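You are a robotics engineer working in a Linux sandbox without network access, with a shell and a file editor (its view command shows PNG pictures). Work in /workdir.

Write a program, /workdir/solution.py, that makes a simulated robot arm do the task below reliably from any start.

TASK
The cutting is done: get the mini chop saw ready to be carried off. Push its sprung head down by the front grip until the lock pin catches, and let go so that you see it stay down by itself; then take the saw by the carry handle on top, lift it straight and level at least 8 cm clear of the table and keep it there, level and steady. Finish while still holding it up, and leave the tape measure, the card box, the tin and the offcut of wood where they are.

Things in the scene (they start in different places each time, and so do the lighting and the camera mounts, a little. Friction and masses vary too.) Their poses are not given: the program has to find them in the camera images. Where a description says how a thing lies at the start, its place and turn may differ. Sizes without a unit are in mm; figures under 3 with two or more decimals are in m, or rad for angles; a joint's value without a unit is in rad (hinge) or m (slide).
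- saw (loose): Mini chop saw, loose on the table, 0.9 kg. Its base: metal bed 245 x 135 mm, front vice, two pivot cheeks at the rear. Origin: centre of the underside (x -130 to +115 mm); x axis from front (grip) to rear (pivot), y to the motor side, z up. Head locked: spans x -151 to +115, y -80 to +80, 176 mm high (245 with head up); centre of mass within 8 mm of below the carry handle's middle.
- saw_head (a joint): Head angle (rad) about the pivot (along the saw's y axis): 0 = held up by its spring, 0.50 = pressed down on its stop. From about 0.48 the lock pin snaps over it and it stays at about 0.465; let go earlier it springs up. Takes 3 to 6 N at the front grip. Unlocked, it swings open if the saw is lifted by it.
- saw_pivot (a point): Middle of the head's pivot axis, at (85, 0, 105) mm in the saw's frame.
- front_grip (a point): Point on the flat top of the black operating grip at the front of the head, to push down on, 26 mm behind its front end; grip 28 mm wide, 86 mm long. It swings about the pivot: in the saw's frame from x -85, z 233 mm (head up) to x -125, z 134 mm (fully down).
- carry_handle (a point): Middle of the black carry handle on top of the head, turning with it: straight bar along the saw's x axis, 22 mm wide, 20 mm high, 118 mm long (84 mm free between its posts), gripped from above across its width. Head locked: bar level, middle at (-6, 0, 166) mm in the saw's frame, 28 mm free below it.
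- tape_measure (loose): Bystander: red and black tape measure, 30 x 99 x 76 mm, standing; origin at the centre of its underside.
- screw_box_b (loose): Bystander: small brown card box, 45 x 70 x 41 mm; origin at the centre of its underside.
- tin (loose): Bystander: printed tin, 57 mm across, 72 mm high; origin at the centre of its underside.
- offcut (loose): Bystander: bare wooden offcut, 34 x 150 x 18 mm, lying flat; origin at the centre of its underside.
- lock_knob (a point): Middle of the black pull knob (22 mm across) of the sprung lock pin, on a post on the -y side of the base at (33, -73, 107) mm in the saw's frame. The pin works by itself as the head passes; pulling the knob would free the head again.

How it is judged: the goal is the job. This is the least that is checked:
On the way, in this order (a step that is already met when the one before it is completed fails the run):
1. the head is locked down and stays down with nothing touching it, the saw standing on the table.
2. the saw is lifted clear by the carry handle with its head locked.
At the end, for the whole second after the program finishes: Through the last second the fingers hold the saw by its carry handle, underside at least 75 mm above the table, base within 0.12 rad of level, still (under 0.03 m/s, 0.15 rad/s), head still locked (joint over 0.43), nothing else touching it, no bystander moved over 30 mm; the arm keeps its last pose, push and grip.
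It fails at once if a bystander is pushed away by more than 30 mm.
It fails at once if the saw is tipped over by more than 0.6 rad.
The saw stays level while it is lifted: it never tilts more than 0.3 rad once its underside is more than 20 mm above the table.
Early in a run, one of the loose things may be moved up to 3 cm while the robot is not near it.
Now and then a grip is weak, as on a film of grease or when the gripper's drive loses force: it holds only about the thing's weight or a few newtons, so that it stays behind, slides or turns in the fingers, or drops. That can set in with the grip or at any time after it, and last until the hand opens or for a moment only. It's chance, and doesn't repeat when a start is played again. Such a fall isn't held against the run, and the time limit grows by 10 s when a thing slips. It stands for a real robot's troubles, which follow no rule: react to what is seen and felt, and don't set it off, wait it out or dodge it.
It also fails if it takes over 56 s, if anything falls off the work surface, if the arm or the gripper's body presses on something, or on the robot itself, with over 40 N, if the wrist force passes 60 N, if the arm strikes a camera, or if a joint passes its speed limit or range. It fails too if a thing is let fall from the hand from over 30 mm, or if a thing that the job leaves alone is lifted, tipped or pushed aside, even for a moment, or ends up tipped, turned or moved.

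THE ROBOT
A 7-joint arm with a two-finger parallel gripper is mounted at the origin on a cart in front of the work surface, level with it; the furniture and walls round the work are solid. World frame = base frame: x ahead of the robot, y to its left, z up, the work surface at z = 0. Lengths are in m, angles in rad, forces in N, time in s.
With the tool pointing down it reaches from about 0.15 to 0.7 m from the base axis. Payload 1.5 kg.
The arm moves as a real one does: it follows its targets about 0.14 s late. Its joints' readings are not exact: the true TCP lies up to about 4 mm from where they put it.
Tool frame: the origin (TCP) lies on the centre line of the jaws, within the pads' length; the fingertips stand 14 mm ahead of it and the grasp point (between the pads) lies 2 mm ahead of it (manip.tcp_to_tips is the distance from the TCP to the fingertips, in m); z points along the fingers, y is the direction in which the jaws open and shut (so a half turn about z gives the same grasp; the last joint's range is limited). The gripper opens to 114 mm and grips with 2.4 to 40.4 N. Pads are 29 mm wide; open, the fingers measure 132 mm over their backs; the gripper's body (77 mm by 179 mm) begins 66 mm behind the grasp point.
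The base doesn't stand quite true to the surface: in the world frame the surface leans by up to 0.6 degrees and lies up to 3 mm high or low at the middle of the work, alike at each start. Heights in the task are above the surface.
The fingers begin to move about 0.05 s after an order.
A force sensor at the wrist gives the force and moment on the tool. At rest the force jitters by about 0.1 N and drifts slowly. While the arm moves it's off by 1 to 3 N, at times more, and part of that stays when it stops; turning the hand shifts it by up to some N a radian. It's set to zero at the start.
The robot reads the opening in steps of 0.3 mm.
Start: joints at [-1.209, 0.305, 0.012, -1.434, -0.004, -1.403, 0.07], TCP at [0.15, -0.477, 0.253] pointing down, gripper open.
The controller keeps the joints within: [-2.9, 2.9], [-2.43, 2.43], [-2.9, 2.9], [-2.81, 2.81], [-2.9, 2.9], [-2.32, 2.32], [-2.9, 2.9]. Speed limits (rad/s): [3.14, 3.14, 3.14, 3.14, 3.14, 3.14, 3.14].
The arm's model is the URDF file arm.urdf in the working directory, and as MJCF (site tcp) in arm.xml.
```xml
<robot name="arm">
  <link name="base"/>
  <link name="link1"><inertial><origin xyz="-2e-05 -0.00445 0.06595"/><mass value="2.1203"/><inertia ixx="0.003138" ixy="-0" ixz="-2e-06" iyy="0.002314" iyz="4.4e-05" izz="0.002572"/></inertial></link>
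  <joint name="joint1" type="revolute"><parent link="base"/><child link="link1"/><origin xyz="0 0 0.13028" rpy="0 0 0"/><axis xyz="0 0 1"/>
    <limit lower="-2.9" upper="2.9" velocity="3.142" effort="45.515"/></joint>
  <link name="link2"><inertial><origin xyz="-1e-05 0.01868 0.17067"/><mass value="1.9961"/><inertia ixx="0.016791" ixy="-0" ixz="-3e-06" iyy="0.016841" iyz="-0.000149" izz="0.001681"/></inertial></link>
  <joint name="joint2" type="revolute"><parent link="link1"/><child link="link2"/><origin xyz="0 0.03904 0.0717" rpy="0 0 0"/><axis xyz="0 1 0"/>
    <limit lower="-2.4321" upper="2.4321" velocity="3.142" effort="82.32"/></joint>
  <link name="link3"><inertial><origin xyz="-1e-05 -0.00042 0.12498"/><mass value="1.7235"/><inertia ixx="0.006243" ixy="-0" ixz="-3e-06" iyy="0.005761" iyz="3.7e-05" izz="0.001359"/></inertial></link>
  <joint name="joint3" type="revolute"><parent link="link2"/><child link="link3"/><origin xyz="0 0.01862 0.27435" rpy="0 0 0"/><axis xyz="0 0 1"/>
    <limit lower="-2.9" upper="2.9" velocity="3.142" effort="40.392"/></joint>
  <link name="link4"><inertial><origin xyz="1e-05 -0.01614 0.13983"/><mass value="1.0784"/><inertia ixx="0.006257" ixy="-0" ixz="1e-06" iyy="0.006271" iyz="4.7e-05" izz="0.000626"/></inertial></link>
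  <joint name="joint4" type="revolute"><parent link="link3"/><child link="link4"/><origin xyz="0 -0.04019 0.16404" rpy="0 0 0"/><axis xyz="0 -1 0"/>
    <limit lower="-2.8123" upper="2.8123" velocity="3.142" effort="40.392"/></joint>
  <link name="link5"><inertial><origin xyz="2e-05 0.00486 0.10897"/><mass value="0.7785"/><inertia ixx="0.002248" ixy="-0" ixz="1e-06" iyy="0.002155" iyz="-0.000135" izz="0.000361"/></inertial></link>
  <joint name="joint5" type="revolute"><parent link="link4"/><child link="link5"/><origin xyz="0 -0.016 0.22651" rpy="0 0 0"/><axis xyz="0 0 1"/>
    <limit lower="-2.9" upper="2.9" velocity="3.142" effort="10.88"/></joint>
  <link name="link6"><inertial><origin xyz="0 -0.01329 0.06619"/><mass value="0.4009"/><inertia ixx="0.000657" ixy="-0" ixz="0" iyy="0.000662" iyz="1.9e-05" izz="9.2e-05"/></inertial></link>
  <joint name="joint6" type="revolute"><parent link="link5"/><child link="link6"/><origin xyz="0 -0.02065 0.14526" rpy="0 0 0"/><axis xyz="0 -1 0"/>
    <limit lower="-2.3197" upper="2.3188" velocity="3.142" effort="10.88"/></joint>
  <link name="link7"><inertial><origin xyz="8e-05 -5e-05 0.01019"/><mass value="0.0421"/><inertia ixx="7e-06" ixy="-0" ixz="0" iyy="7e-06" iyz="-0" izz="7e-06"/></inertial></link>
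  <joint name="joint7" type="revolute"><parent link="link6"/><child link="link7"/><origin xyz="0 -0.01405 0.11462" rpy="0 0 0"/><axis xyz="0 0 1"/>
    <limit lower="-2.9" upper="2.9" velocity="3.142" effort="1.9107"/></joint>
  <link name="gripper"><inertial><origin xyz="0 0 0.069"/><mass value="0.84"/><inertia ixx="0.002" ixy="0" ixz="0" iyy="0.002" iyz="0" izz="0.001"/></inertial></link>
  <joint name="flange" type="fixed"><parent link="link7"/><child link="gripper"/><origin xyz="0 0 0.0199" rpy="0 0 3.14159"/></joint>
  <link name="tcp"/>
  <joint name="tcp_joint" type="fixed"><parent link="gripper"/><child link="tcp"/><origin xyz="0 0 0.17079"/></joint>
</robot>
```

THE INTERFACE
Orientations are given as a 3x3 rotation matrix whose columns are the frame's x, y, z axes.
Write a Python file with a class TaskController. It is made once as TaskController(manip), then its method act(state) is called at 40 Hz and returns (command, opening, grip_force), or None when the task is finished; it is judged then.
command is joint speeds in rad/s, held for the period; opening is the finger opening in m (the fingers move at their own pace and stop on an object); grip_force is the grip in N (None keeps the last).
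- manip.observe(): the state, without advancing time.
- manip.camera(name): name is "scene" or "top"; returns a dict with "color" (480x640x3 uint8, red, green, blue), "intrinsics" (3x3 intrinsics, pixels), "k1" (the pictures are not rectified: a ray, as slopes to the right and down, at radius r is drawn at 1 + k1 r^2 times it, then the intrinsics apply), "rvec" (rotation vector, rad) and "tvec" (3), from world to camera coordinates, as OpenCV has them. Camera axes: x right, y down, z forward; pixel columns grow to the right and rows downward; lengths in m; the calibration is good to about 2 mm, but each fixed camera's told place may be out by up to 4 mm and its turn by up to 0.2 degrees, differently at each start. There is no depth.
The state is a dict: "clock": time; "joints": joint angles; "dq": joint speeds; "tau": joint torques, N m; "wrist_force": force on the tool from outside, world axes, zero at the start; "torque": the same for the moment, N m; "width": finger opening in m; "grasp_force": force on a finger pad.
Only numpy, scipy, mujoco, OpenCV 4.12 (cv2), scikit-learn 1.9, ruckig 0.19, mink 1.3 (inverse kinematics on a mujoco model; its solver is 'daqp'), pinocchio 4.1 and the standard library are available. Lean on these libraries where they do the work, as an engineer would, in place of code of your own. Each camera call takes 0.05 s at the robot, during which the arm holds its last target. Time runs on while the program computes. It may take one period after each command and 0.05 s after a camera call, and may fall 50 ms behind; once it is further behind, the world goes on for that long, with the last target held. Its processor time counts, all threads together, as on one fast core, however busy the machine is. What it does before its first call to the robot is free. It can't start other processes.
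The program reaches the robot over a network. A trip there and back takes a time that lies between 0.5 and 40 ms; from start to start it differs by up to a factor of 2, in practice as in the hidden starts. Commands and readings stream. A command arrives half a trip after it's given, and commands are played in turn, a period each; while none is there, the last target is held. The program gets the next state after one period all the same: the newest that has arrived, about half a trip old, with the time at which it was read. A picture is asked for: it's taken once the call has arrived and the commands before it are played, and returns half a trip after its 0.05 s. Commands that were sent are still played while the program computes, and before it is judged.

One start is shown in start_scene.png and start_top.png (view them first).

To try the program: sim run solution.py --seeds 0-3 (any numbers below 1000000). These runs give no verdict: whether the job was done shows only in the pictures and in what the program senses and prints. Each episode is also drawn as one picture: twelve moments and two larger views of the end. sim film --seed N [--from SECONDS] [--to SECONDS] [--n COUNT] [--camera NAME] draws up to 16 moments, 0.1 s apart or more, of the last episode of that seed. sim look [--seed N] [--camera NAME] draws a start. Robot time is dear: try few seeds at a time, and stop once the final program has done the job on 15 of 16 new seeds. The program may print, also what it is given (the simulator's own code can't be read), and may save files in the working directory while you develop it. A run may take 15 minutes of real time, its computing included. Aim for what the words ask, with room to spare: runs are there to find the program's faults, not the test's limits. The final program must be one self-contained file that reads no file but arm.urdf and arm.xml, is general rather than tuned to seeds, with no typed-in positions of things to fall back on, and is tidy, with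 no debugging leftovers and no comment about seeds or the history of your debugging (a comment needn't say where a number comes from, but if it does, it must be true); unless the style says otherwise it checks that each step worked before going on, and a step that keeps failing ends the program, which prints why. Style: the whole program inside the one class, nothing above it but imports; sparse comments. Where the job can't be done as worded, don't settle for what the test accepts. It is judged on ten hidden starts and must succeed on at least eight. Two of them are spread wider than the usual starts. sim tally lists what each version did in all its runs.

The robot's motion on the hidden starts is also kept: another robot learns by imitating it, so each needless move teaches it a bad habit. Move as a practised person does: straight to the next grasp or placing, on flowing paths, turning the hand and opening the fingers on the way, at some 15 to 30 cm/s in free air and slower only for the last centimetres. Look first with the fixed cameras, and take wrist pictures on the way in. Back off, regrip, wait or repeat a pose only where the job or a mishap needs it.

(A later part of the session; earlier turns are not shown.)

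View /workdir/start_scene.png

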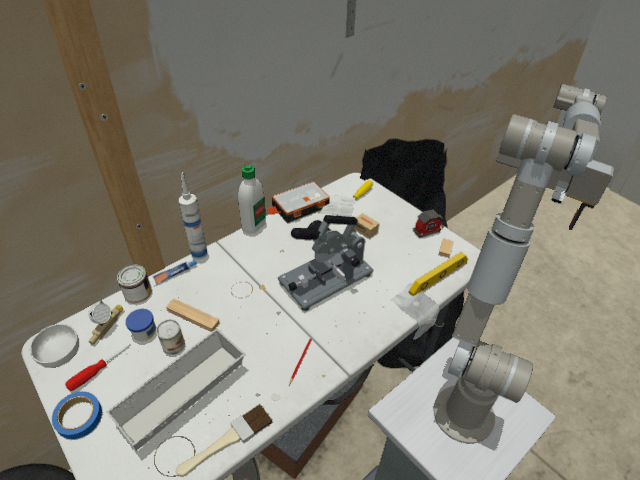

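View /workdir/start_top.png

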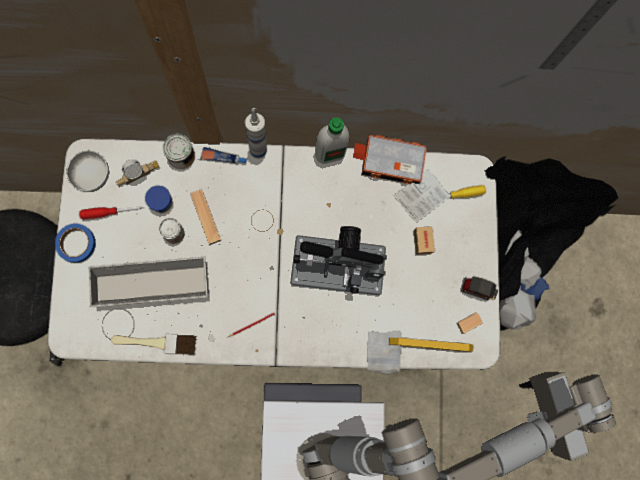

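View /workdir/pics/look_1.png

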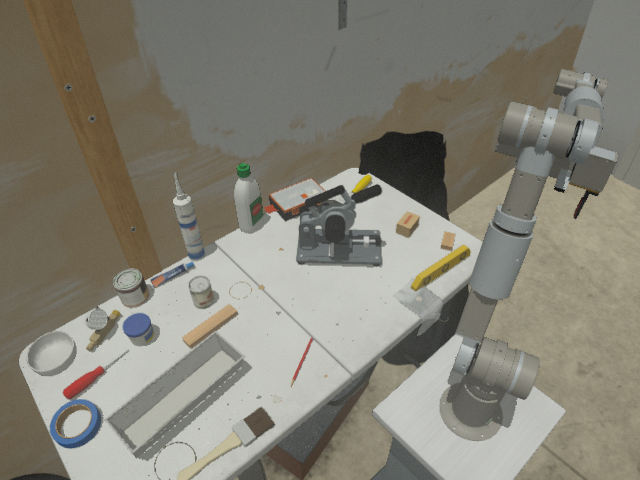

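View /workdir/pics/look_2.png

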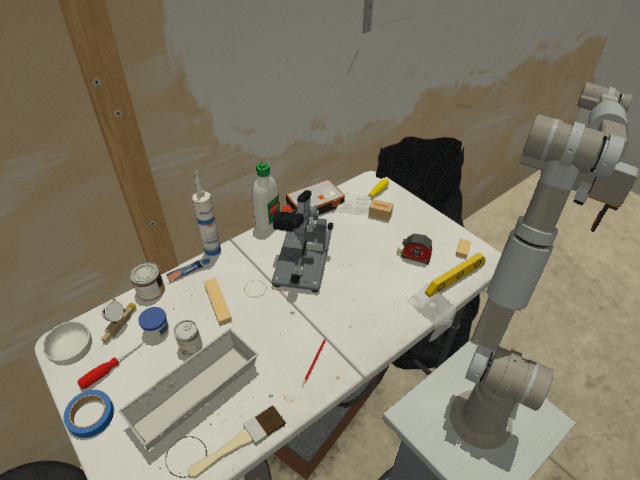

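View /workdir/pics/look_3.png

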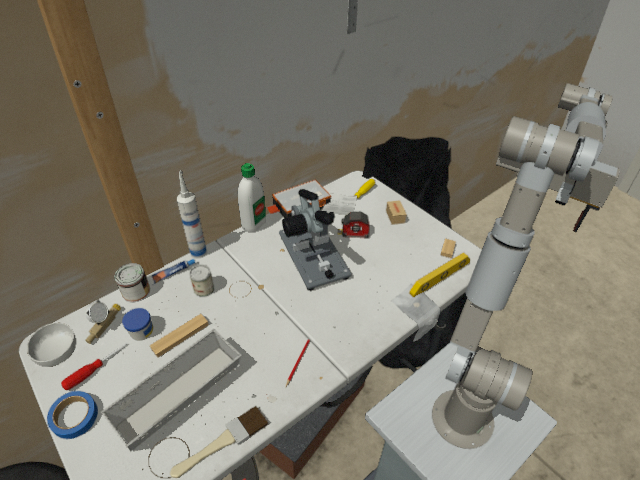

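```bash
mkdir -p /workdir/dev/data; cd /workdir; cat > dev/cap.py <<'E'
import pickle, time, os, glob
class TaskController:
    def __init__(s, manip):
        s.m=manip
    def act(s, st):
        d={n:s.m.camera(n) for n in ('top','scene')}
        d['state']=st
        k=len(glob.glob('/workdir/dev/data/s*.pkl'))
        pickle.dump(d,open('/workdir/dev/data/s%02d_%d.pkl'%(k,time.time_ns()%100000),'wb'))
        if k==0:
            print(st,[a for a in dir(s.m) if a[0]!='_'], s.m.tcp_to_tips, os.getcwd())
            for n in ('top','scene'): print({a:b for a,b in d[n].items() if a!='color'})
        return None
E
time sim run dev/cap.py --seeds 0-11; ls dev/data pics
```

```text
seed 0: ran (1.4 s)
  peaks (forces smoothed over 0.04 s; joint_speed as a share of its limit): {'wrist_N': 0.67, 'joint_speed': 0.01}
seed 1: ran (1.4 s)
  peaks (forces smoothed over 0.04 s; joint_speed as a share of its limit): {'wrist_N': 0.67, 'joint_speed': 0.01}
  printed:
    {'clock': 0.0, 'joints': array([-1.21005846e+00,  3.09377766e-01,  1.45904709e-02, -1.43871319e+00,
           -4.47560082e-04, -1.39980784e+00,  6.79598850e-02]), 'dq': array([-1.09077936e-02,  4.94084034e-03,  1.84331468e-03, -4.53795612e-05,
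           -2.72515554e-02,  6.47545869e-03, -6.70513624e-03]), 'tau': array([ 1.28298598e-01, -1.53198561e+01, -4.86667625e-01,  8.30287522e+00,
           -3.98843158e-01, -3.24276639e-02,  1.06383638e-02]), 'wrist_force': array([0., 0., 0.]), 'torque': array([ 0.00395531, -0.00904958,  0.00267741]), 'grasp_force': 0.0, 'width': 0.114137} ['MotionError', 'camera', 'observe', 'tcp_to_tips'] 0.014 /workdir
    {'intrinsics': array([[616.88698216,   0.        , 330.48079826],
           [  0.        , 616.88698216, 245.42337826],
           [  0.        ,   0.        ,   1.        ]]), 'k1': -0.1421099290170822, 'rvec': array([ 2.1658121 , -2.19075703,  0.27050174]), 'tvec': array([-1.09837097e-03,  5.45202698e-01,  1.55498614e+00])}
    {'intrinsics': array([[465.12351154,   0.        , 314.31476361],
           [  0.        , 465.12351154, 237.25036045],
           [  0.        ,   0.        ,   1.        ]]), 'k1': -0.08336984602124947, 'rvec': array([ 1.13533129, -2.35522895,  1.00649642]), 'tvec': array([0.37183705, 0.40556456, 1.00933684])}
seed 2: ran (1.4 s)
  peaks (forces smoothed over 0.04 s; joint_speed as a share of its limit): {'wrist_N': 0.67, 'joint_speed': 0.01}
seed 3: ran (1.4 s)
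  peaks (forces smoothed over 0.04 s; joint_speed as a share of its limit): {'wrist_N': 0.67, 'joint_speed': 0.01}
seed 4: ran (1.4 s)
  peaks (forces smoothed over 0.04 s; joint_speed as a share of its limit): {'wrist_N': 0.67, 'joint_speed': 0.01}
seed 5: ran (1.4 s)
  peaks (forces smoothed over 0.04 s; joint_speed as a share of its limit): {'wrist_N': 0.67, 'joint_speed': 0.01}
seed 6: ran (1.4 s)
  peaks (forces smoothed over 0.04 s; joint_speed as a share of its limit): {'wrist_N': 0.67, 'joint_speed': 0.01}
seed 7: ran (1.4 s)
  peaks (forces smoothed over 0.04 s; joint_speed as a share of its limit): {'wrist_N': 0.67, 'joint_speed': 0.01}
seed 8: ran (1.4 s)
  peaks (forces smoothed over 0.04 s; joint_speed as a share of its limit): {'wrist_N': 0.67, 'joint_speed': 0.01}
seed 9: ran (1.4 s)
  peaks (forces smoothed over 0.04 s; joint_speed as a share of its limit): {'wrist_N': 0.67, 'joint_speed': 0.01}
seed 10: ran (1.4 s)
  peaks (forces smoothed over 0.04 s; joint_speed as a share of its limit): {'wrist_N': 0.67, 'joint_speed': 0.01}
seed 11: ran (1.4 s)
  peaks (forces smoothed over 0.04 s; joint_speed as a share of its limit): {'wrist_N': 0.67, 'joint_speed': 0.01}
12 run
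dev/data:
s00_25674.pkl
s01_7272.pkl
s02_42062.pkl
s03_21931.pkl
s04_58687.pkl
s05_38265.pkl
s06_71779.pkl
s07_88174.pkl
s08_11382.pkl
s09_61254.pkl
s10_47446.pkl
s11_73358.pkl

pics:
look_1.png
look_2.png
look_3.png

real	0m20.860s
user	0m0.032s
sys	0m0.004s
```

```bash
cd /workdir; cat > dev/common.py <<'E'
import pickle,glob,cv2,numpy as np
def load(pat='/workdir/dev/data/s*.pkl'): return [pickle.load(open(f,'rb')) for f in sorted(glob.glob(pat))]
E
cd dev; python -c "
from common import *
D=load()
for d in D:
    print(*[(-cv2.Rodrigues(d[n]['rvec'])[0].T@d[n]['tvec']).round(3) for n in ('top','scene')], d['top']['intrinsics'][0].round(1), d['top']['k1'])
t=[cv2.resize(d['top']['color'][130:370,220:500,::-1],None,fx=1.7,fy=1.7,interpolation=cv2.INTER_CUBIC) for d in D]
cv2.imwrite('/tmp/t.png',np.vstack([np.hstack(t[i:i+4]) for i in (0,4,8)]))
t=[cv2.resize(d['scene']['color'][130:370,200:480,::-1],None,fx=1.7,fy=1.7,interpolation=cv2.INTER_CUBIC) for d in D]
cv2.imwrite('/tmp/s.png',np.vstack([np.hstack(t[i:i+4]) for i in (0,4,8)]))
"
```

View /tmp/t.png

View /tmp/s.png

```text
[0.294 0.136 1.616] [-0.117  0.572  0.99 ] [616.9   0.  330.5] -0.1421099290170822
[0.292 0.147 1.619] [-0.132  0.554  0.986] [616.9   0.  330.5] -0.1421099290170822
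[0.279 0.129 1.642] [-0.136  0.552  0.997] [616.9   0.  330.5] -0.1421099290170822
[0.294 0.129 1.638] [-0.127  0.564  1.001] [616.9   0.  330.5] -0.1421099290170822
[0.296 0.134 1.613] [-0.12   0.575  1.01 ] [616.9   0.  330.5] -0.1421099290170822
[0.278 0.116 1.642] [-0.115  0.58   1.011] [616.9   0.  330.5] -0.1421099290170822
[0.27  0.135 1.643] [-0.126  0.581  0.988] [616.9   0.  330.5] -0.1421099290170822
[0.296 0.146 1.612] [-0.145  0.559  0.984] [616.9   0.  330.5] -0.1421099290170822
[0.266 0.129 1.639] [-0.134  0.585  0.987] [616.9   0.  330.5] -0.1421099290170822
[0.268 0.142 1.633] [-0.148  0.572  1.007] [616.9   0.  330.5] -0.1421099290170822
[0.282 0.132 1.646] [-0.145  0.574  0.985] [616.9   0.  330.5] -0.1421099290170822
[0.271 0.133 1.613] [-0.144  0.577  1.008] [616.9   0.  330.5] -0.1421099290170822
```

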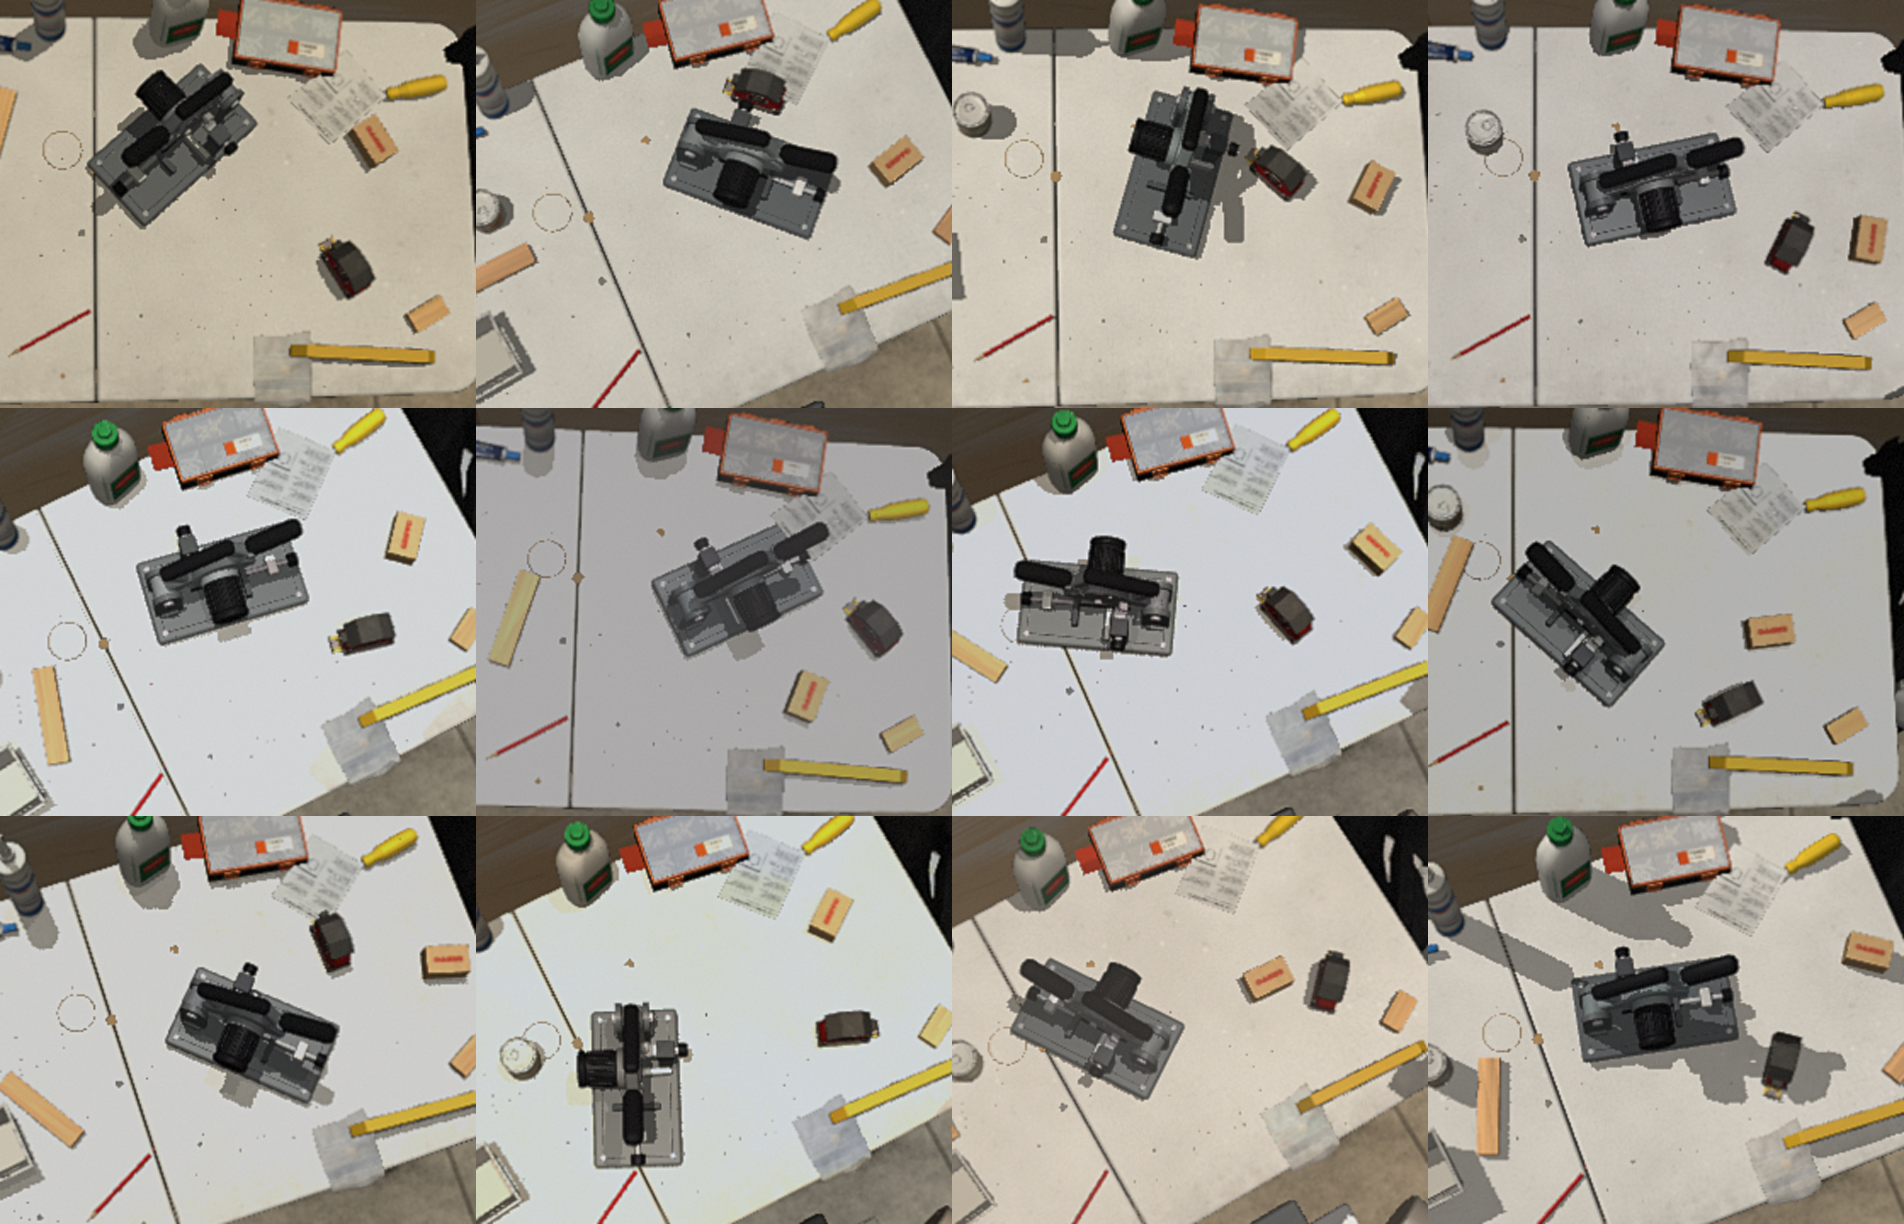

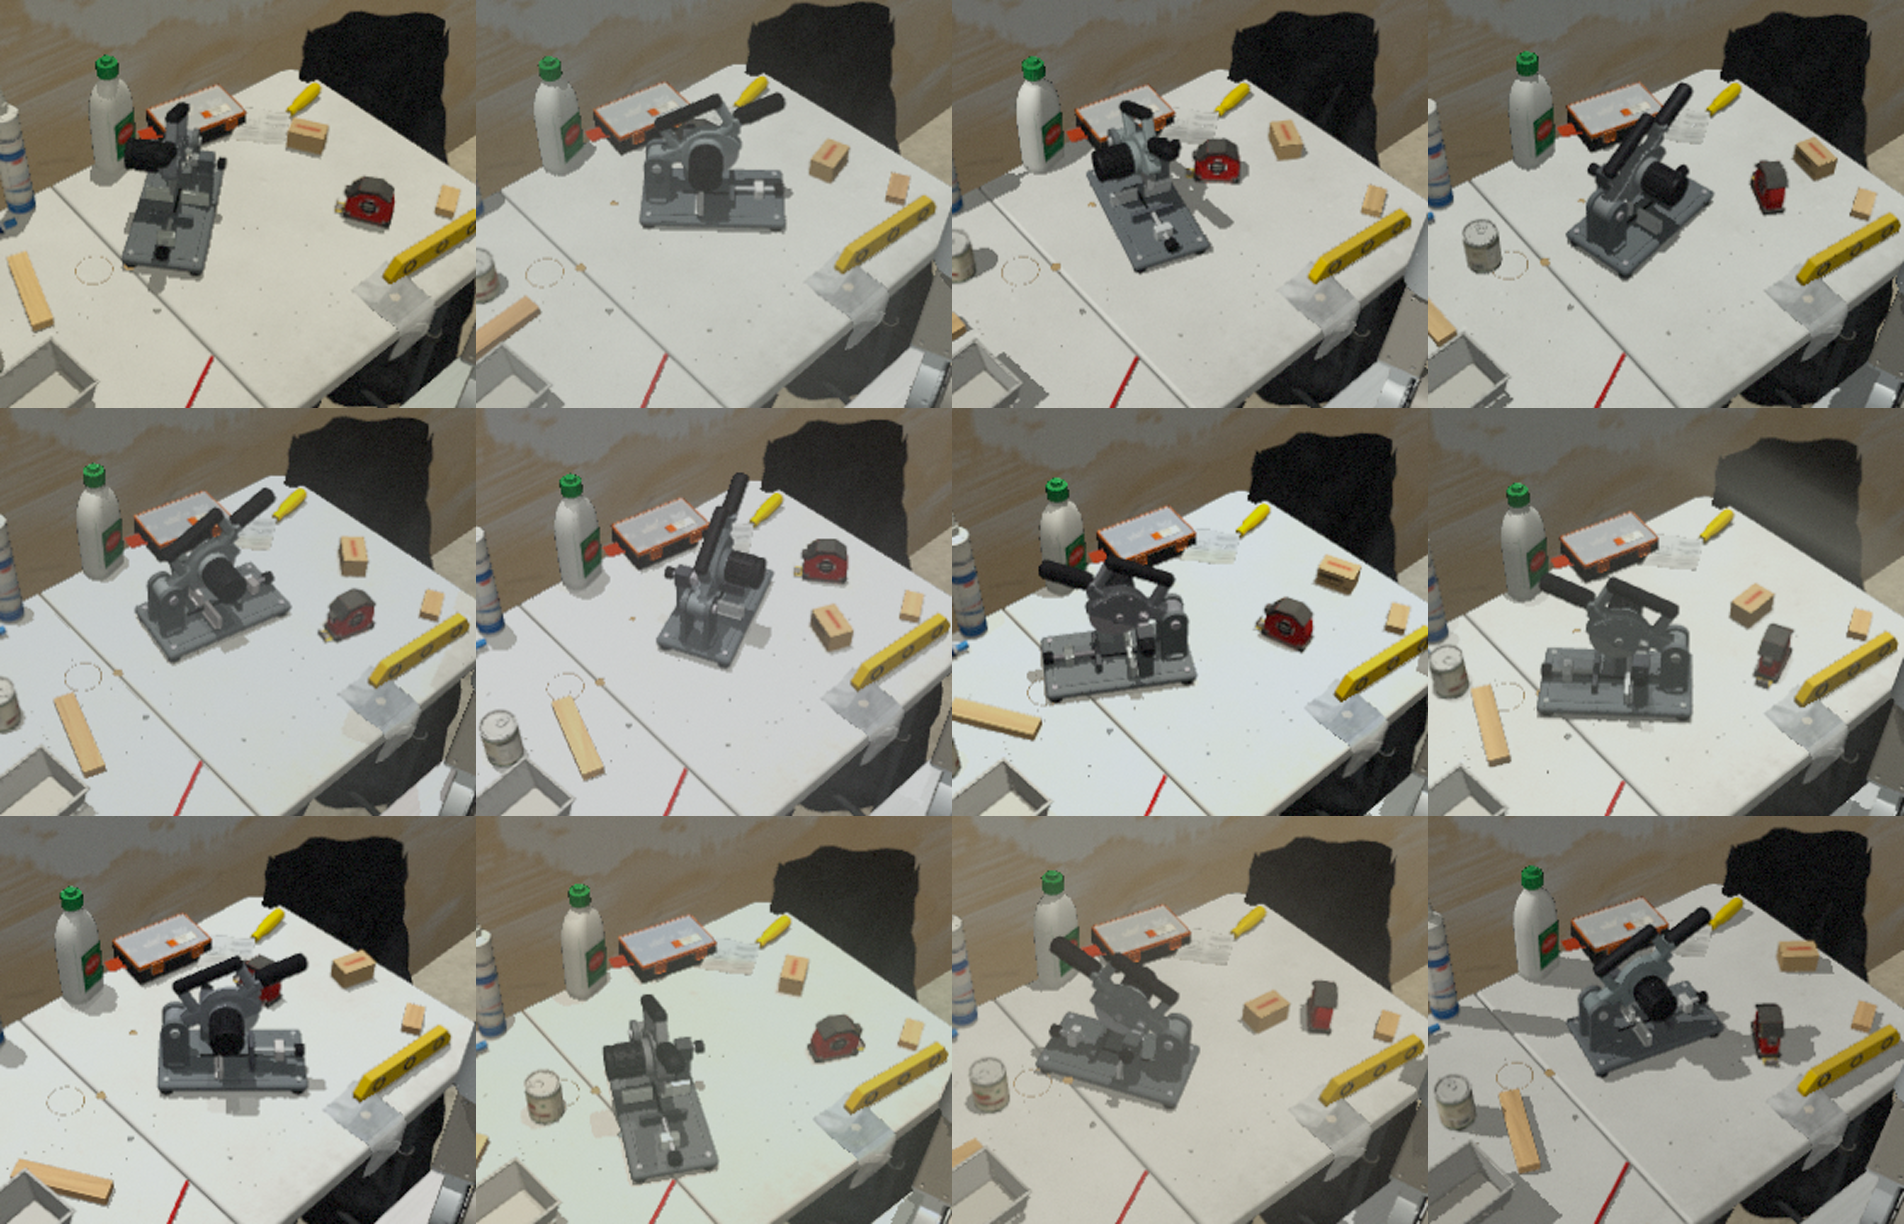

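```bash
cd /workdir/dev; python -c "
from common import *
D=load()
def c(i,n,u,v):
    a=D[i][n]['color'][v-60:v+60,u-60:u+60,::-1]/255.
    return cv2.resize((255*a**.65).astype('uint8'),None,fx=5.3,fy=5.3,interpolation=cv2.INTER_CUBIC)
cv2.imwrite('/tmp/z.png',np.vstack([np.hstack([c(6,'scene',295,250),c(8,'scene',338,250),c(9,'scene',305,290)]),np.hstack([c(6,'top',305,240),c(8,'top',368,255),c(9,'top',315,285)])]))
"
```

View /tmp/z.png

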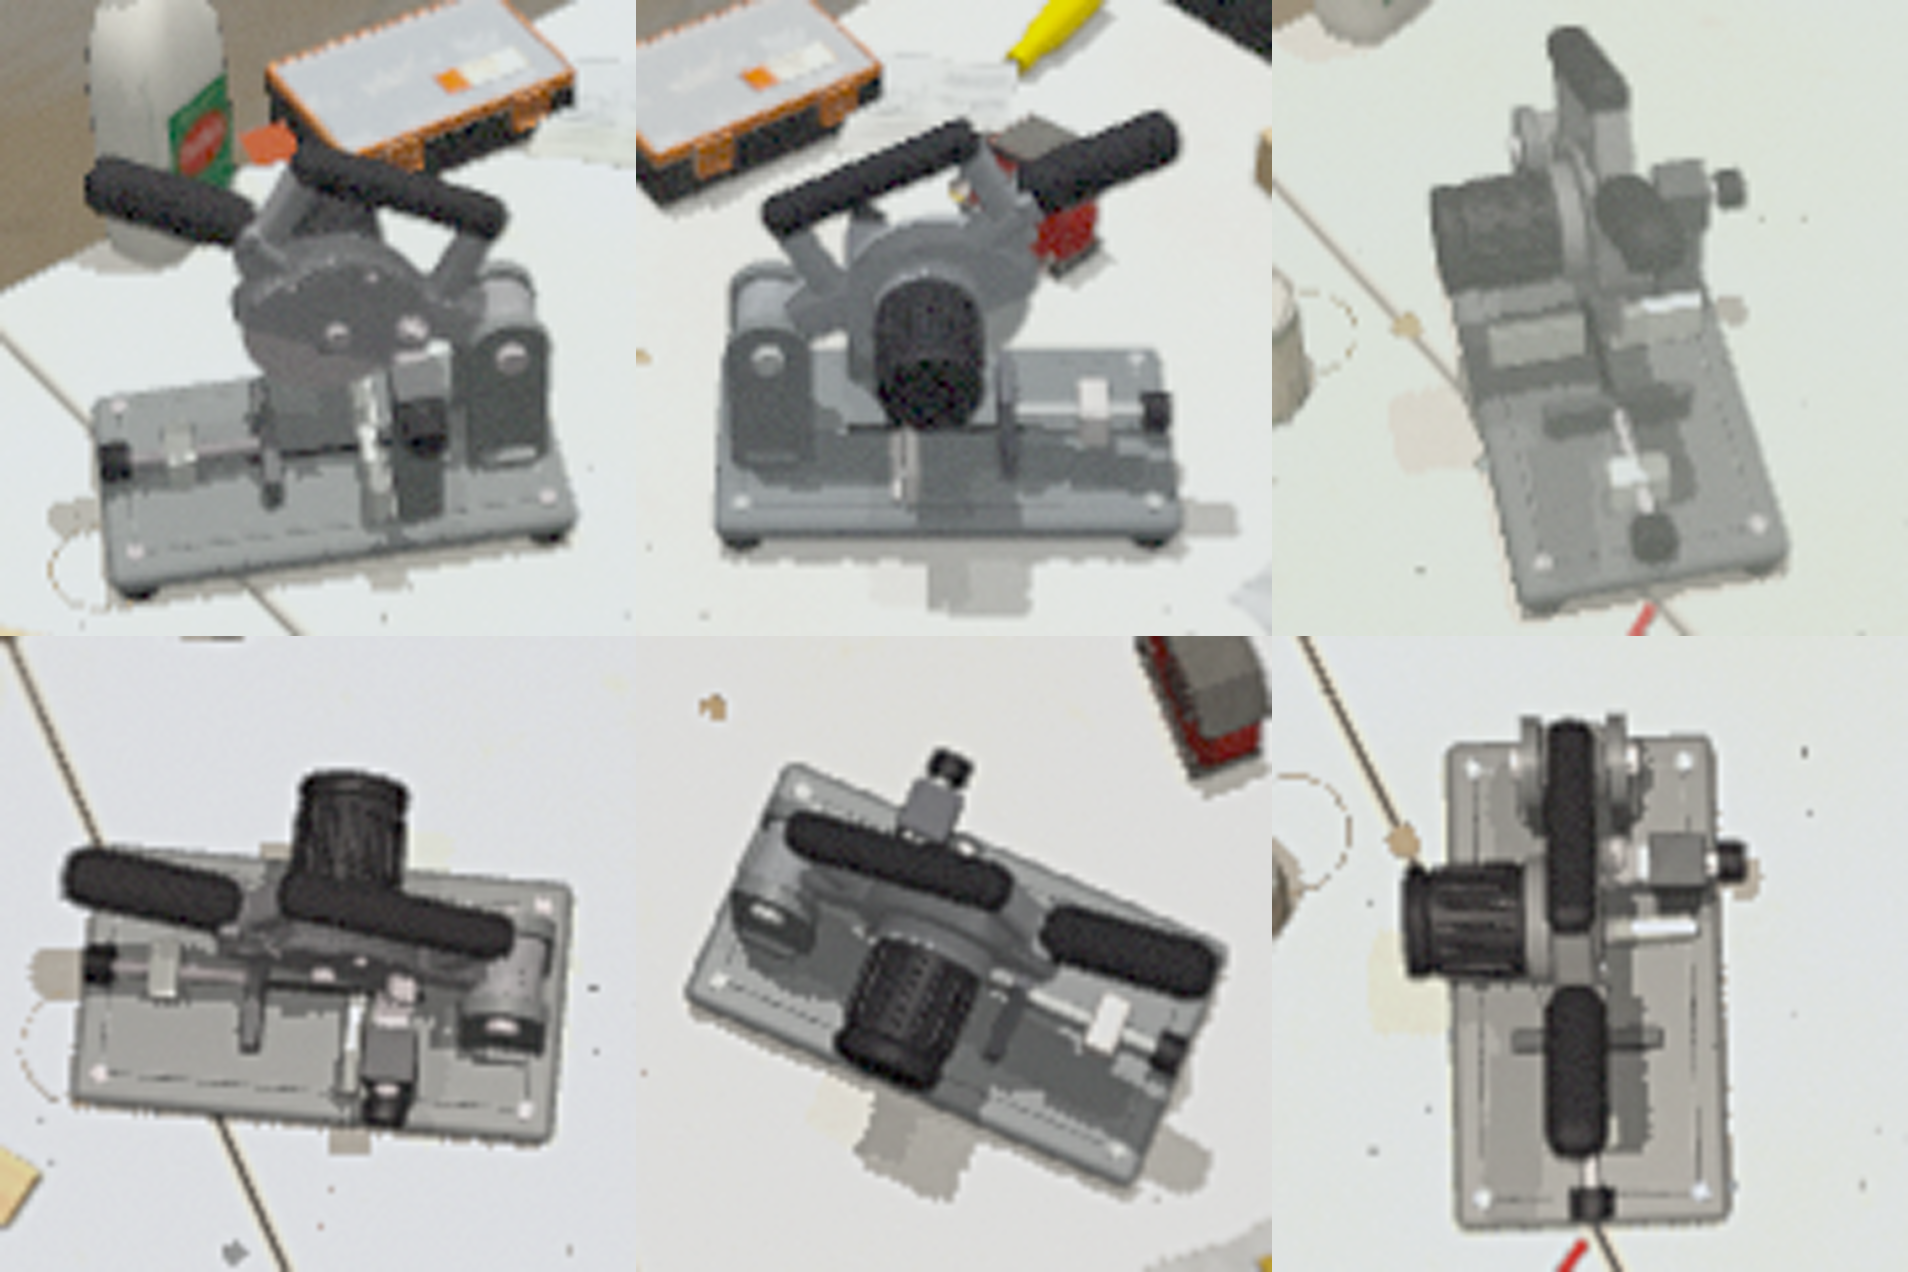

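```bash
cd /workdir/dev; cat > vis.py <<'E'
import itertools
import cv2, mujoco, numpy as np
from scipy.spatial.transform import Rotation


class Vis:
    PIVOT = np.array([0.085, 0.0, 0.105])
    HANDLE = np.array([-0.006, 0.0, 0.166])
    LOCKED = 0.465
    X, Y, Z, YAW, PITCH, ROLL, HEAD = range(7)
    G = dict(bz0=5, bz1=20, br=5, hr=7, gr=9, gz=131, gh=12, gx0=-151, gx1=-65, mx=-15, mz=85, mr=26, my0=25, my1=80, vx0=-130, vx1=-114, vz=36, vr=11)

    def __init__(self):
        self.model = mujoco.MjModel.from_xml_path('/workdir/arm.xml')
        self.data = mujoco.MjData(self.model)
        self.build_saw()

    def build_saw(self):
        g = self.G
        def box(lo, hi, r=0):
            dirs = np.array([d for d in itertools.product((-1, 0, 1), repeat=3) if any(d)], float)
            dirs /= np.linalg.norm(dirs, axis=1, keepdims=True)
            return np.unique([c + r * d for c in itertools.product(*zip(np.add(lo, r), np.subtract(hi, r))) for d in dirs
                              if np.all(d * (np.array(c) - np.add(lo, hi) / 2) >= 0)], axis=0) / 1000

        def cylinder(a, b, r):
            side = np.cross(np.subtract(b, a), (0, 0, 1)) / np.linalg.norm(np.subtract(b, a))
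            t = np.linspace(0, 2 * np.pi, 16, endpoint=False)[:, None]
            ring = r * (np.cos(t) * side + np.sin(t) * [0, 0, 1])
            return np.vstack([ring + a, ring + b]) / 1000

        # Convex parts with the head locked: (vertices, turns with the head, shade).
        parts = [
            (box((-130, -67.5, g['bz0']), (115, 67.5, g['bz1']), g['br']), False, 'bed'),
            (box((-65, -11, 156), (53, 11, 176), g['hr']), True, 'black'),
            (box((g['gx0'], -14, g['gz']-g['gh']), (g['gx1'], 14, g['gz']+g['gh']), g['gr']), True, 'black'),
            (cylinder((g['mx'], g['my0'], g['mz']), (g['mx'], g['my1'], g['mz']), g['mr']), True, 'black'),
            (cylinder((33, -80, 107), (33, -66, 107), 11), False, 'black'),
            (cylinder((g['vx0'], 0, g['vz']), (g['vx1'], 0, g['vz']), g['vr']), False, 'black'),
            (cylinder((g['mx'], -14, g['mz']), (g['mx'], 14, g['mz']), 52), True, 'grey'),
            (box((62, -28, 20), (108, 28, 126)), False, 'grey'),
            (box((20, -62, 20), (46, -35, 120)), False, 'grey'),
            (box((-66, -9, 110), (-48, 9, 156)), True, 'grey'),
            (box((36, -9, 100), (52, 9, 156)), True, 'grey'),
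        ]
        self.vertices = np.vstack([p[0] for p in parts])
        self.on_head = np.concatenate([[p[1]] * len(p[0]) for p in parts])
        self.part_of = np.concatenate([[i] * len(p[0]) for i, p in enumerate(parts)])
        self.shades = [p[2] for p in parts]

    def place(self, pose, points, on_head):
        swing = Rotation.from_euler('y', self.LOCKED - pose[self.HEAD]).as_matrix()
        points = np.where(np.reshape(on_head, (-1, 1)), (points - self.PIVOT) @ swing.T + self.PIVOT, points)
        return (points - self.HANDLE) @ Rotation.from_euler('ZYX', pose[3:6]).as_matrix().T + pose[:3]

    @staticmethod
    def project(view, points):
        c = points @ view['R'].T + view['tvec']
        ray = c[..., :2] / c[..., 2:]
        ray = ray * (1 + view['k1'] * np.minimum((ray ** 2).sum(-1, keepdims=True), 1.5))
        return ray @ view['intrinsics'][:2, :2].T + view['intrinsics'][:2, 2]

    @staticmethod
    def sample(image, uv):
        return cv2.remap(image, uv.astype(np.float32), None, cv2.INTER_LINEAR, borderMode=cv2.BORDER_REPLICATE)

    def prepare(self, view, joints, width):
        view['R'] = cv2.Rodrigues(np.asarray(view['rvec'], float))[0]
        view['eye'] = -view['R'].T @ view['tvec']
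        grey = cv2.GaussianBlur(view['color'].max(axis=2).astype(np.float32), (0, 0), 0.7)
        view['arm'] = self.arm_mask(view, joints, width)
        uv = self.project(view, self.grid)
        levels = self.sample(grey, uv)[self.sample(view['arm'], uv) == 0]
        black, white = np.percentile(levels, [0.5, 75])
        view['grey'] = np.clip((grey - black) / (white - black), 0, 1)
        view['tone'] = np.sqrt(view['grey'] + 0.05)
        return view

    grid = np.dstack(np.meshgrid(np.arange(0.2, 0.8, 0.01), np.arange(-0.55, 0.55, 0.01), [0.02]))

    def arm_mask(self, view, joints, width):
        self.data.qpos[:] = joints
        mujoco.mj_kinematics(self.model, self.data)
        mask = np.zeros(view['color'].shape[:2], np.uint8)
        chain = self.data.xpos
        for a, b, r in zip(chain[:-1], chain[1:], (.08, .08, .075, .07, .065, .06, .055, .05)):
            depth = min(view['R'][2] @ p + view['tvec'][2] for p in (a, b))
            ends = np.int32(self.project(view, np.array([a, b])))
            cv2.line(mask, ends[0], ends[1], 255, int(2 * r * view['intrinsics'][0, 0] / depth))
        tcp, R = self.data.site_xpos[0], self.data.site_xmat[0].reshape(3, 3)
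        w = width / 2
        for sides in (((-.045, .045), (-.096, .096), (-.175, -.058)),
                      ((-.02, .02), (w - .005, w + .018), (-.07, .019)),
                      ((-.02, .02), (-w - .018, .005 - w), (-.07, .019))):
            corners = np.array(list(itertools.product(*sides))) @ R.T + tcp
            cv2.fillConvexPoly(mask, cv2.convexHull(np.int32(self.project(view, corners))), 255)
        return mask

    def candidates(self, views, head, cells, yaws, count):
        line = lambda a, b, n: np.linspace(a, b, n) / 1000
        black = np.vstack([line((-140, 0, 131), (-78, 0, 131), 5), line((-55, 0, 166), (43, 0, 166), 5),
                           line((self.G['mx'], 40, self.G['mz']), (self.G['mx'], 70, self.G['mz']), 3)])
        bed = np.vstack([line((-118, y, 20), (103, y, 20), 7) for y in (-55, 55)])
        table = np.vstack([line((-120, y, 10), (105, y, 10), 6) for y in (-84, 84)]
                          + [line((x, -55, 10), (x, 55, 10), 4) for x in (-146, 131)])
        points = np.vstack([black, bed, table])
        kind = np.repeat([0, 1, 2], [len(black), len(bed), len(table)])
        offsets = np.array([self.place(np.r_[0, 0, self.HANDLE[2], yaw, 0, 0, head], points, kind == 0) for yaw in yaws])
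        world = (cells[:, None, None] + offsets).reshape(-1, len(points), 3)
        score = 0
        for view in views:
            uv = self.project(view, world)
            g = self.sample(view['grey'], uv)
            fits = np.where(kind == 0, np.clip(1.3 - g / 0.2, 0, 1), np.clip((g - 0.5) / 0.3, 0, 1))
            fits = np.where(kind == 1, 1 - fits, fits)
            score = score + np.where(self.sample(view['arm'], uv) > 0, 0.6, fits).mean(axis=1)
        score = score.reshape(len(cells), len(yaws))
        found = []
        for _ in range(count):
            i, j = np.unravel_index(score.argmax(), score.shape)
            found.append(np.r_[cells[i, :2], self.HANDLE[2], yaws[j], 0, 0, head, 0, 0, 0, 0])
            score[np.ix_(np.linalg.norm(cells - cells[i], axis=1) < 0.025, np.cos(yaws - yaws[j]) > 0.95)] = 0
        return found

    def dark_cells(self, view):
        light = np.clip((self.sample(view['grey'], self.project(view, self.grid)) - 0.5) / 0.3, 0, 1)
        blob = np.minimum(cv2.blur(light, (31, 31)), 0.55) - cv2.blur(light, (11, 11))
        return self.grid.reshape(-1, 3)[np.argsort(-blob.ravel())[:120]] * [1, 1, 0]

    def outline(self, view, pose, shift):
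        world = self.place(pose, self.vertices, self.on_head)
        uv = (self.project(view, world) + shift).astype(np.float32)
        members = [np.flatnonzero(self.part_of == i) for i in range(len(self.shades))]
        hulls = [m[cv2.convexHull(uv[m], returnPoints=False)[:, 0]] for m in members]
        distance = [np.inf] + [np.linalg.norm(world[m].mean(0) - view['eye']) for m in members[1:]]
        cover = view['arm'].copy()
        rows = []
        for i in np.argsort(distance):
            a, b = hulls[i], np.roll(hulls[i], -1)
            if self.shades[i] != 'grey':
                step = uv[b] - uv[a]
                length = np.linalg.norm(step, axis=1) + 1e-9
                end = np.cumsum(length)
                s = np.arange(1, end[-1], 2.0)
                k = np.searchsorted(end, s)
                t = ((end[k] - s) / length[k])[:, None]
                normal = step[k, ::-1] * [1, -1] / length[k, None]
                at = t * uv[a[k]] + (1 - t) * uv[b[k]]
                point = t * self.vertices[a[k]] + (1 - t) * self.vertices[b[k]]
                seen = self.sample(cover, at[None] + normal * np.array([-1, 1.5])[:, None, None]).max(0) == 0
                rows.append(np.c_[point, np.full(len(s), self.on_head[a[0]]), at, normal, np.full(len(s), i)][seen])
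            cv2.fillConvexPoly(cover, np.int32(uv[hulls[i]] * 8), 255, shift=3)
        return np.split(np.vstack(rows), [3, 4, 6, 8], axis=1)

    def fit(self, views, prior, spread, reaches=(6, 4, 3, 2, 2)):
        pose = prior.copy()
        for reach in reaches:
            J, miss, strength, parts = [], [], [], []
            steps = np.arange(-reach - 1, reach + 1.01, 0.25)
            for n, view in enumerate(views):
                shift = slice(7 + 2 * n, 9 + 2 * n)
                points, on_head, at, normal, part = self.outline(view, pose, pose[shift])
                if not len(points):
                    continue
                tone = self.sample(view['tone'], at[:, None] + steps[:, None] * normal[:, None])
                rise = tone[:, 8:] - tone[:, :-8]
                best = (rise * np.exp(-0.5 * (steps[4:-4] / (1.2 * reach)) ** 2)).argmax(axis=1)
                miss.append(steps[4:-4][best])
                strength.append(np.clip((rise[np.arange(len(best)), best] - 0.04) / 0.12, 0, 1))
                moved = [self.project(view, self.place(pose + d, points, on_head)) for d in np.eye(8, 11, -1) * 1e-5]
                rows = np.zeros((len(points), 11))
                rows[:, :7] = ((np.array(moved[1:]) - moved[0]) * normal).sum(-1).T / 1e-5
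                rows[:, shift] = normal
                J.append(rows)
                parts.append(part[:, 0])
            J, miss, strength, parts = map(np.concatenate, (J, miss, strength, parts))
            change = np.zeros(11)
            for _ in range(4):
                weight = 0.3 * strength / (1 + ((miss - J @ change) / (0.3 * reach)) ** 2)
                change = np.linalg.solve(J.T @ (weight[:, None] * J) + np.diag(spread ** -2),
                                         J.T @ (weight * miss) + (prior - pose) / spread ** 2)
            pose += change
        agree = strength * np.exp(-0.5 * (miss - J @ change) ** 2)
        self.last = (strength, miss - J @ change, parts)
        return pose, agree.mean()

    def draw(self, view, pose, n, z=5, h=62):
        sh = pose[7+2*n:9+2*n]
        c = np.int32(self.project(view, self.place(pose, np.array([[-.01,0,.1]]), [False]))[0])
        a = view['color'][..., ::-1]/255.
        a = (255*a**.7).astype('uint8'); a[view['arm']>0,0]=200
        a = cv2.getRectSubPix(a,(2*h+1,2*h+1),tuple(map(float,c)))
        a = cv2.resize(a,None,fx=z,fy=z,interpolation=cv2.INTER_CUBIC)
        for p in self.outline(view, pose, sh)[2]:
            cv2.circle(a, np.int32(np.round((p-c+h+.5)*z-.5)), 1, (0,0,255), -1)
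        return a
E
cat > t1.py <<'E'
from common import *; from vis import *; import time
cv2.setNumThreads(1)
np.set_printoptions(precision=3,suppress=True,linewidth=160)
V=Vis(); ims=[]; P=[]
sp=np.array([.05,.05,.003,.3,.006,.006,.01,1.3,1.3,1.3,1.3])
for d in load():
    t=time.time()
    vs=[V.prepare(d[n],d['state']['joints'],.114) for n in ('top','scene')]
    t1=time.time()
    c=V.candidates(vs,0,V.dark_cells(vs[0]),np.radians(np.arange(-180,180,10)),3)
    t2=time.time()
    r=[V.fit(vs,p,sp) for p in c]
    p,q=max(r,key=lambda a:a[1]); P.append(p)
    print(p,np.array([a[1] for a in r]),(p-c[0])[[0,1,3]],np.array([t1-t,t2-t1,time.time()-t2]))
    ims.append([V.draw(v,p,n) for n,v in enumerate(vs)])
pickle.dump(P,open('poses.pkl','wb'))
cv2.imwrite('/tmp/z.png',np.vstack([np.hstack([ims[i][n] for i in (6,8,9)]) for n in (1,0)]))
E
python t1.py
```

View /tmp/z.png

```text
[ 0.637  0.011  0.168 -0.838  0.    -0.001  0.001 -0.625  0.784  0.154 -1.29 ] [0.746 0.488 0.361] [-0.003  0.001  0.035] [0.036 0.059 0.075]
[ 0.565 -0.126  0.166  0.793  0.004  0.001 -0.003 -0.365 -1.318  1.179  1.081] [0.701 0.49  0.698] [ 0.005  0.004 -0.08 ] [0.029 0.058 0.077]
[ 0.604 -0.055  0.165 -0.298 -0.    -0.003  0.001  0.578 -0.839  0.191  1.069] [0.754 0.489 0.282] [ 0.004 -0.005  0.051] [0.025 0.059 0.078]
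[ 0.579 -0.053  0.167  1.78   0.002  0.003 -0.003  1.01   0.592 -0.884 -0.146] [0.746 0.505 0.581] [-0.001  0.007  0.035] [0.023 0.057 0.072]
[ 0.601 -0.073  0.167  1.39   0.005  0.003 -0.002  0.751  0.932 -0.556 -1.031] [0.748 0.512 0.545] [ 0.001  0.007 -0.006] [0.023 0.053 0.079]
[ 0.595 -0.122  0.167  2.03   0.002  0.003 -0.002  0.14   0.717 -0.419 -0.658] [0.742 0.496 0.607] [ 0.005 -0.002 -0.064] [0.024 0.05  0.076]
[ 0.603  0.054  0.167 -2.079 -0.001 -0.001  0.006  0.549  1.14  -0.894 -1.155] [0.758 0.472 0.532] [ 0.003 -0.006  0.015] [0.022 0.054 0.07 ]
[ 0.528  0.03   0.167 -2.299  0.    -0.003 -0.001  0.248 -1.254  0.545  1.141] [0.722 0.456 0.628] [-0.002 -0.    -0.03 ] [0.023 0.054 0.095]
[ 0.512 -0.071  0.166  0.837  0.002  0.001  0.004 -0.298 -0.401  0.613  0.392] [0.732 0.498 0.282] [ 0.002 -0.001 -0.036] [0.023 0.054 0.071]
[ 0.495  0.08   0.168 -0.431  0.001 -0.003  0.002  0.561  0.461 -0.468 -0.76 ] [0.752 0.523 0.278] [-0.005 -0.     0.092] [0.023 0.055 0.085]
[ 0.581  0.042  0.167 -2.556  0.001 -0.     0.005 -0.247  0.688 -0.036 -0.771] [0.697 0.432 0.074] [0.001 0.002 0.062] [0.028 0.067 0.084]
[ 0.577 -0.055  0.167  1.362  0.005  0.003 -0.002  0.354  0.841 -0.133 -0.869] [0.728 0.529 0.277] [ 0.007 -0.005 -0.034] [0.025 0.064 0.098]
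```

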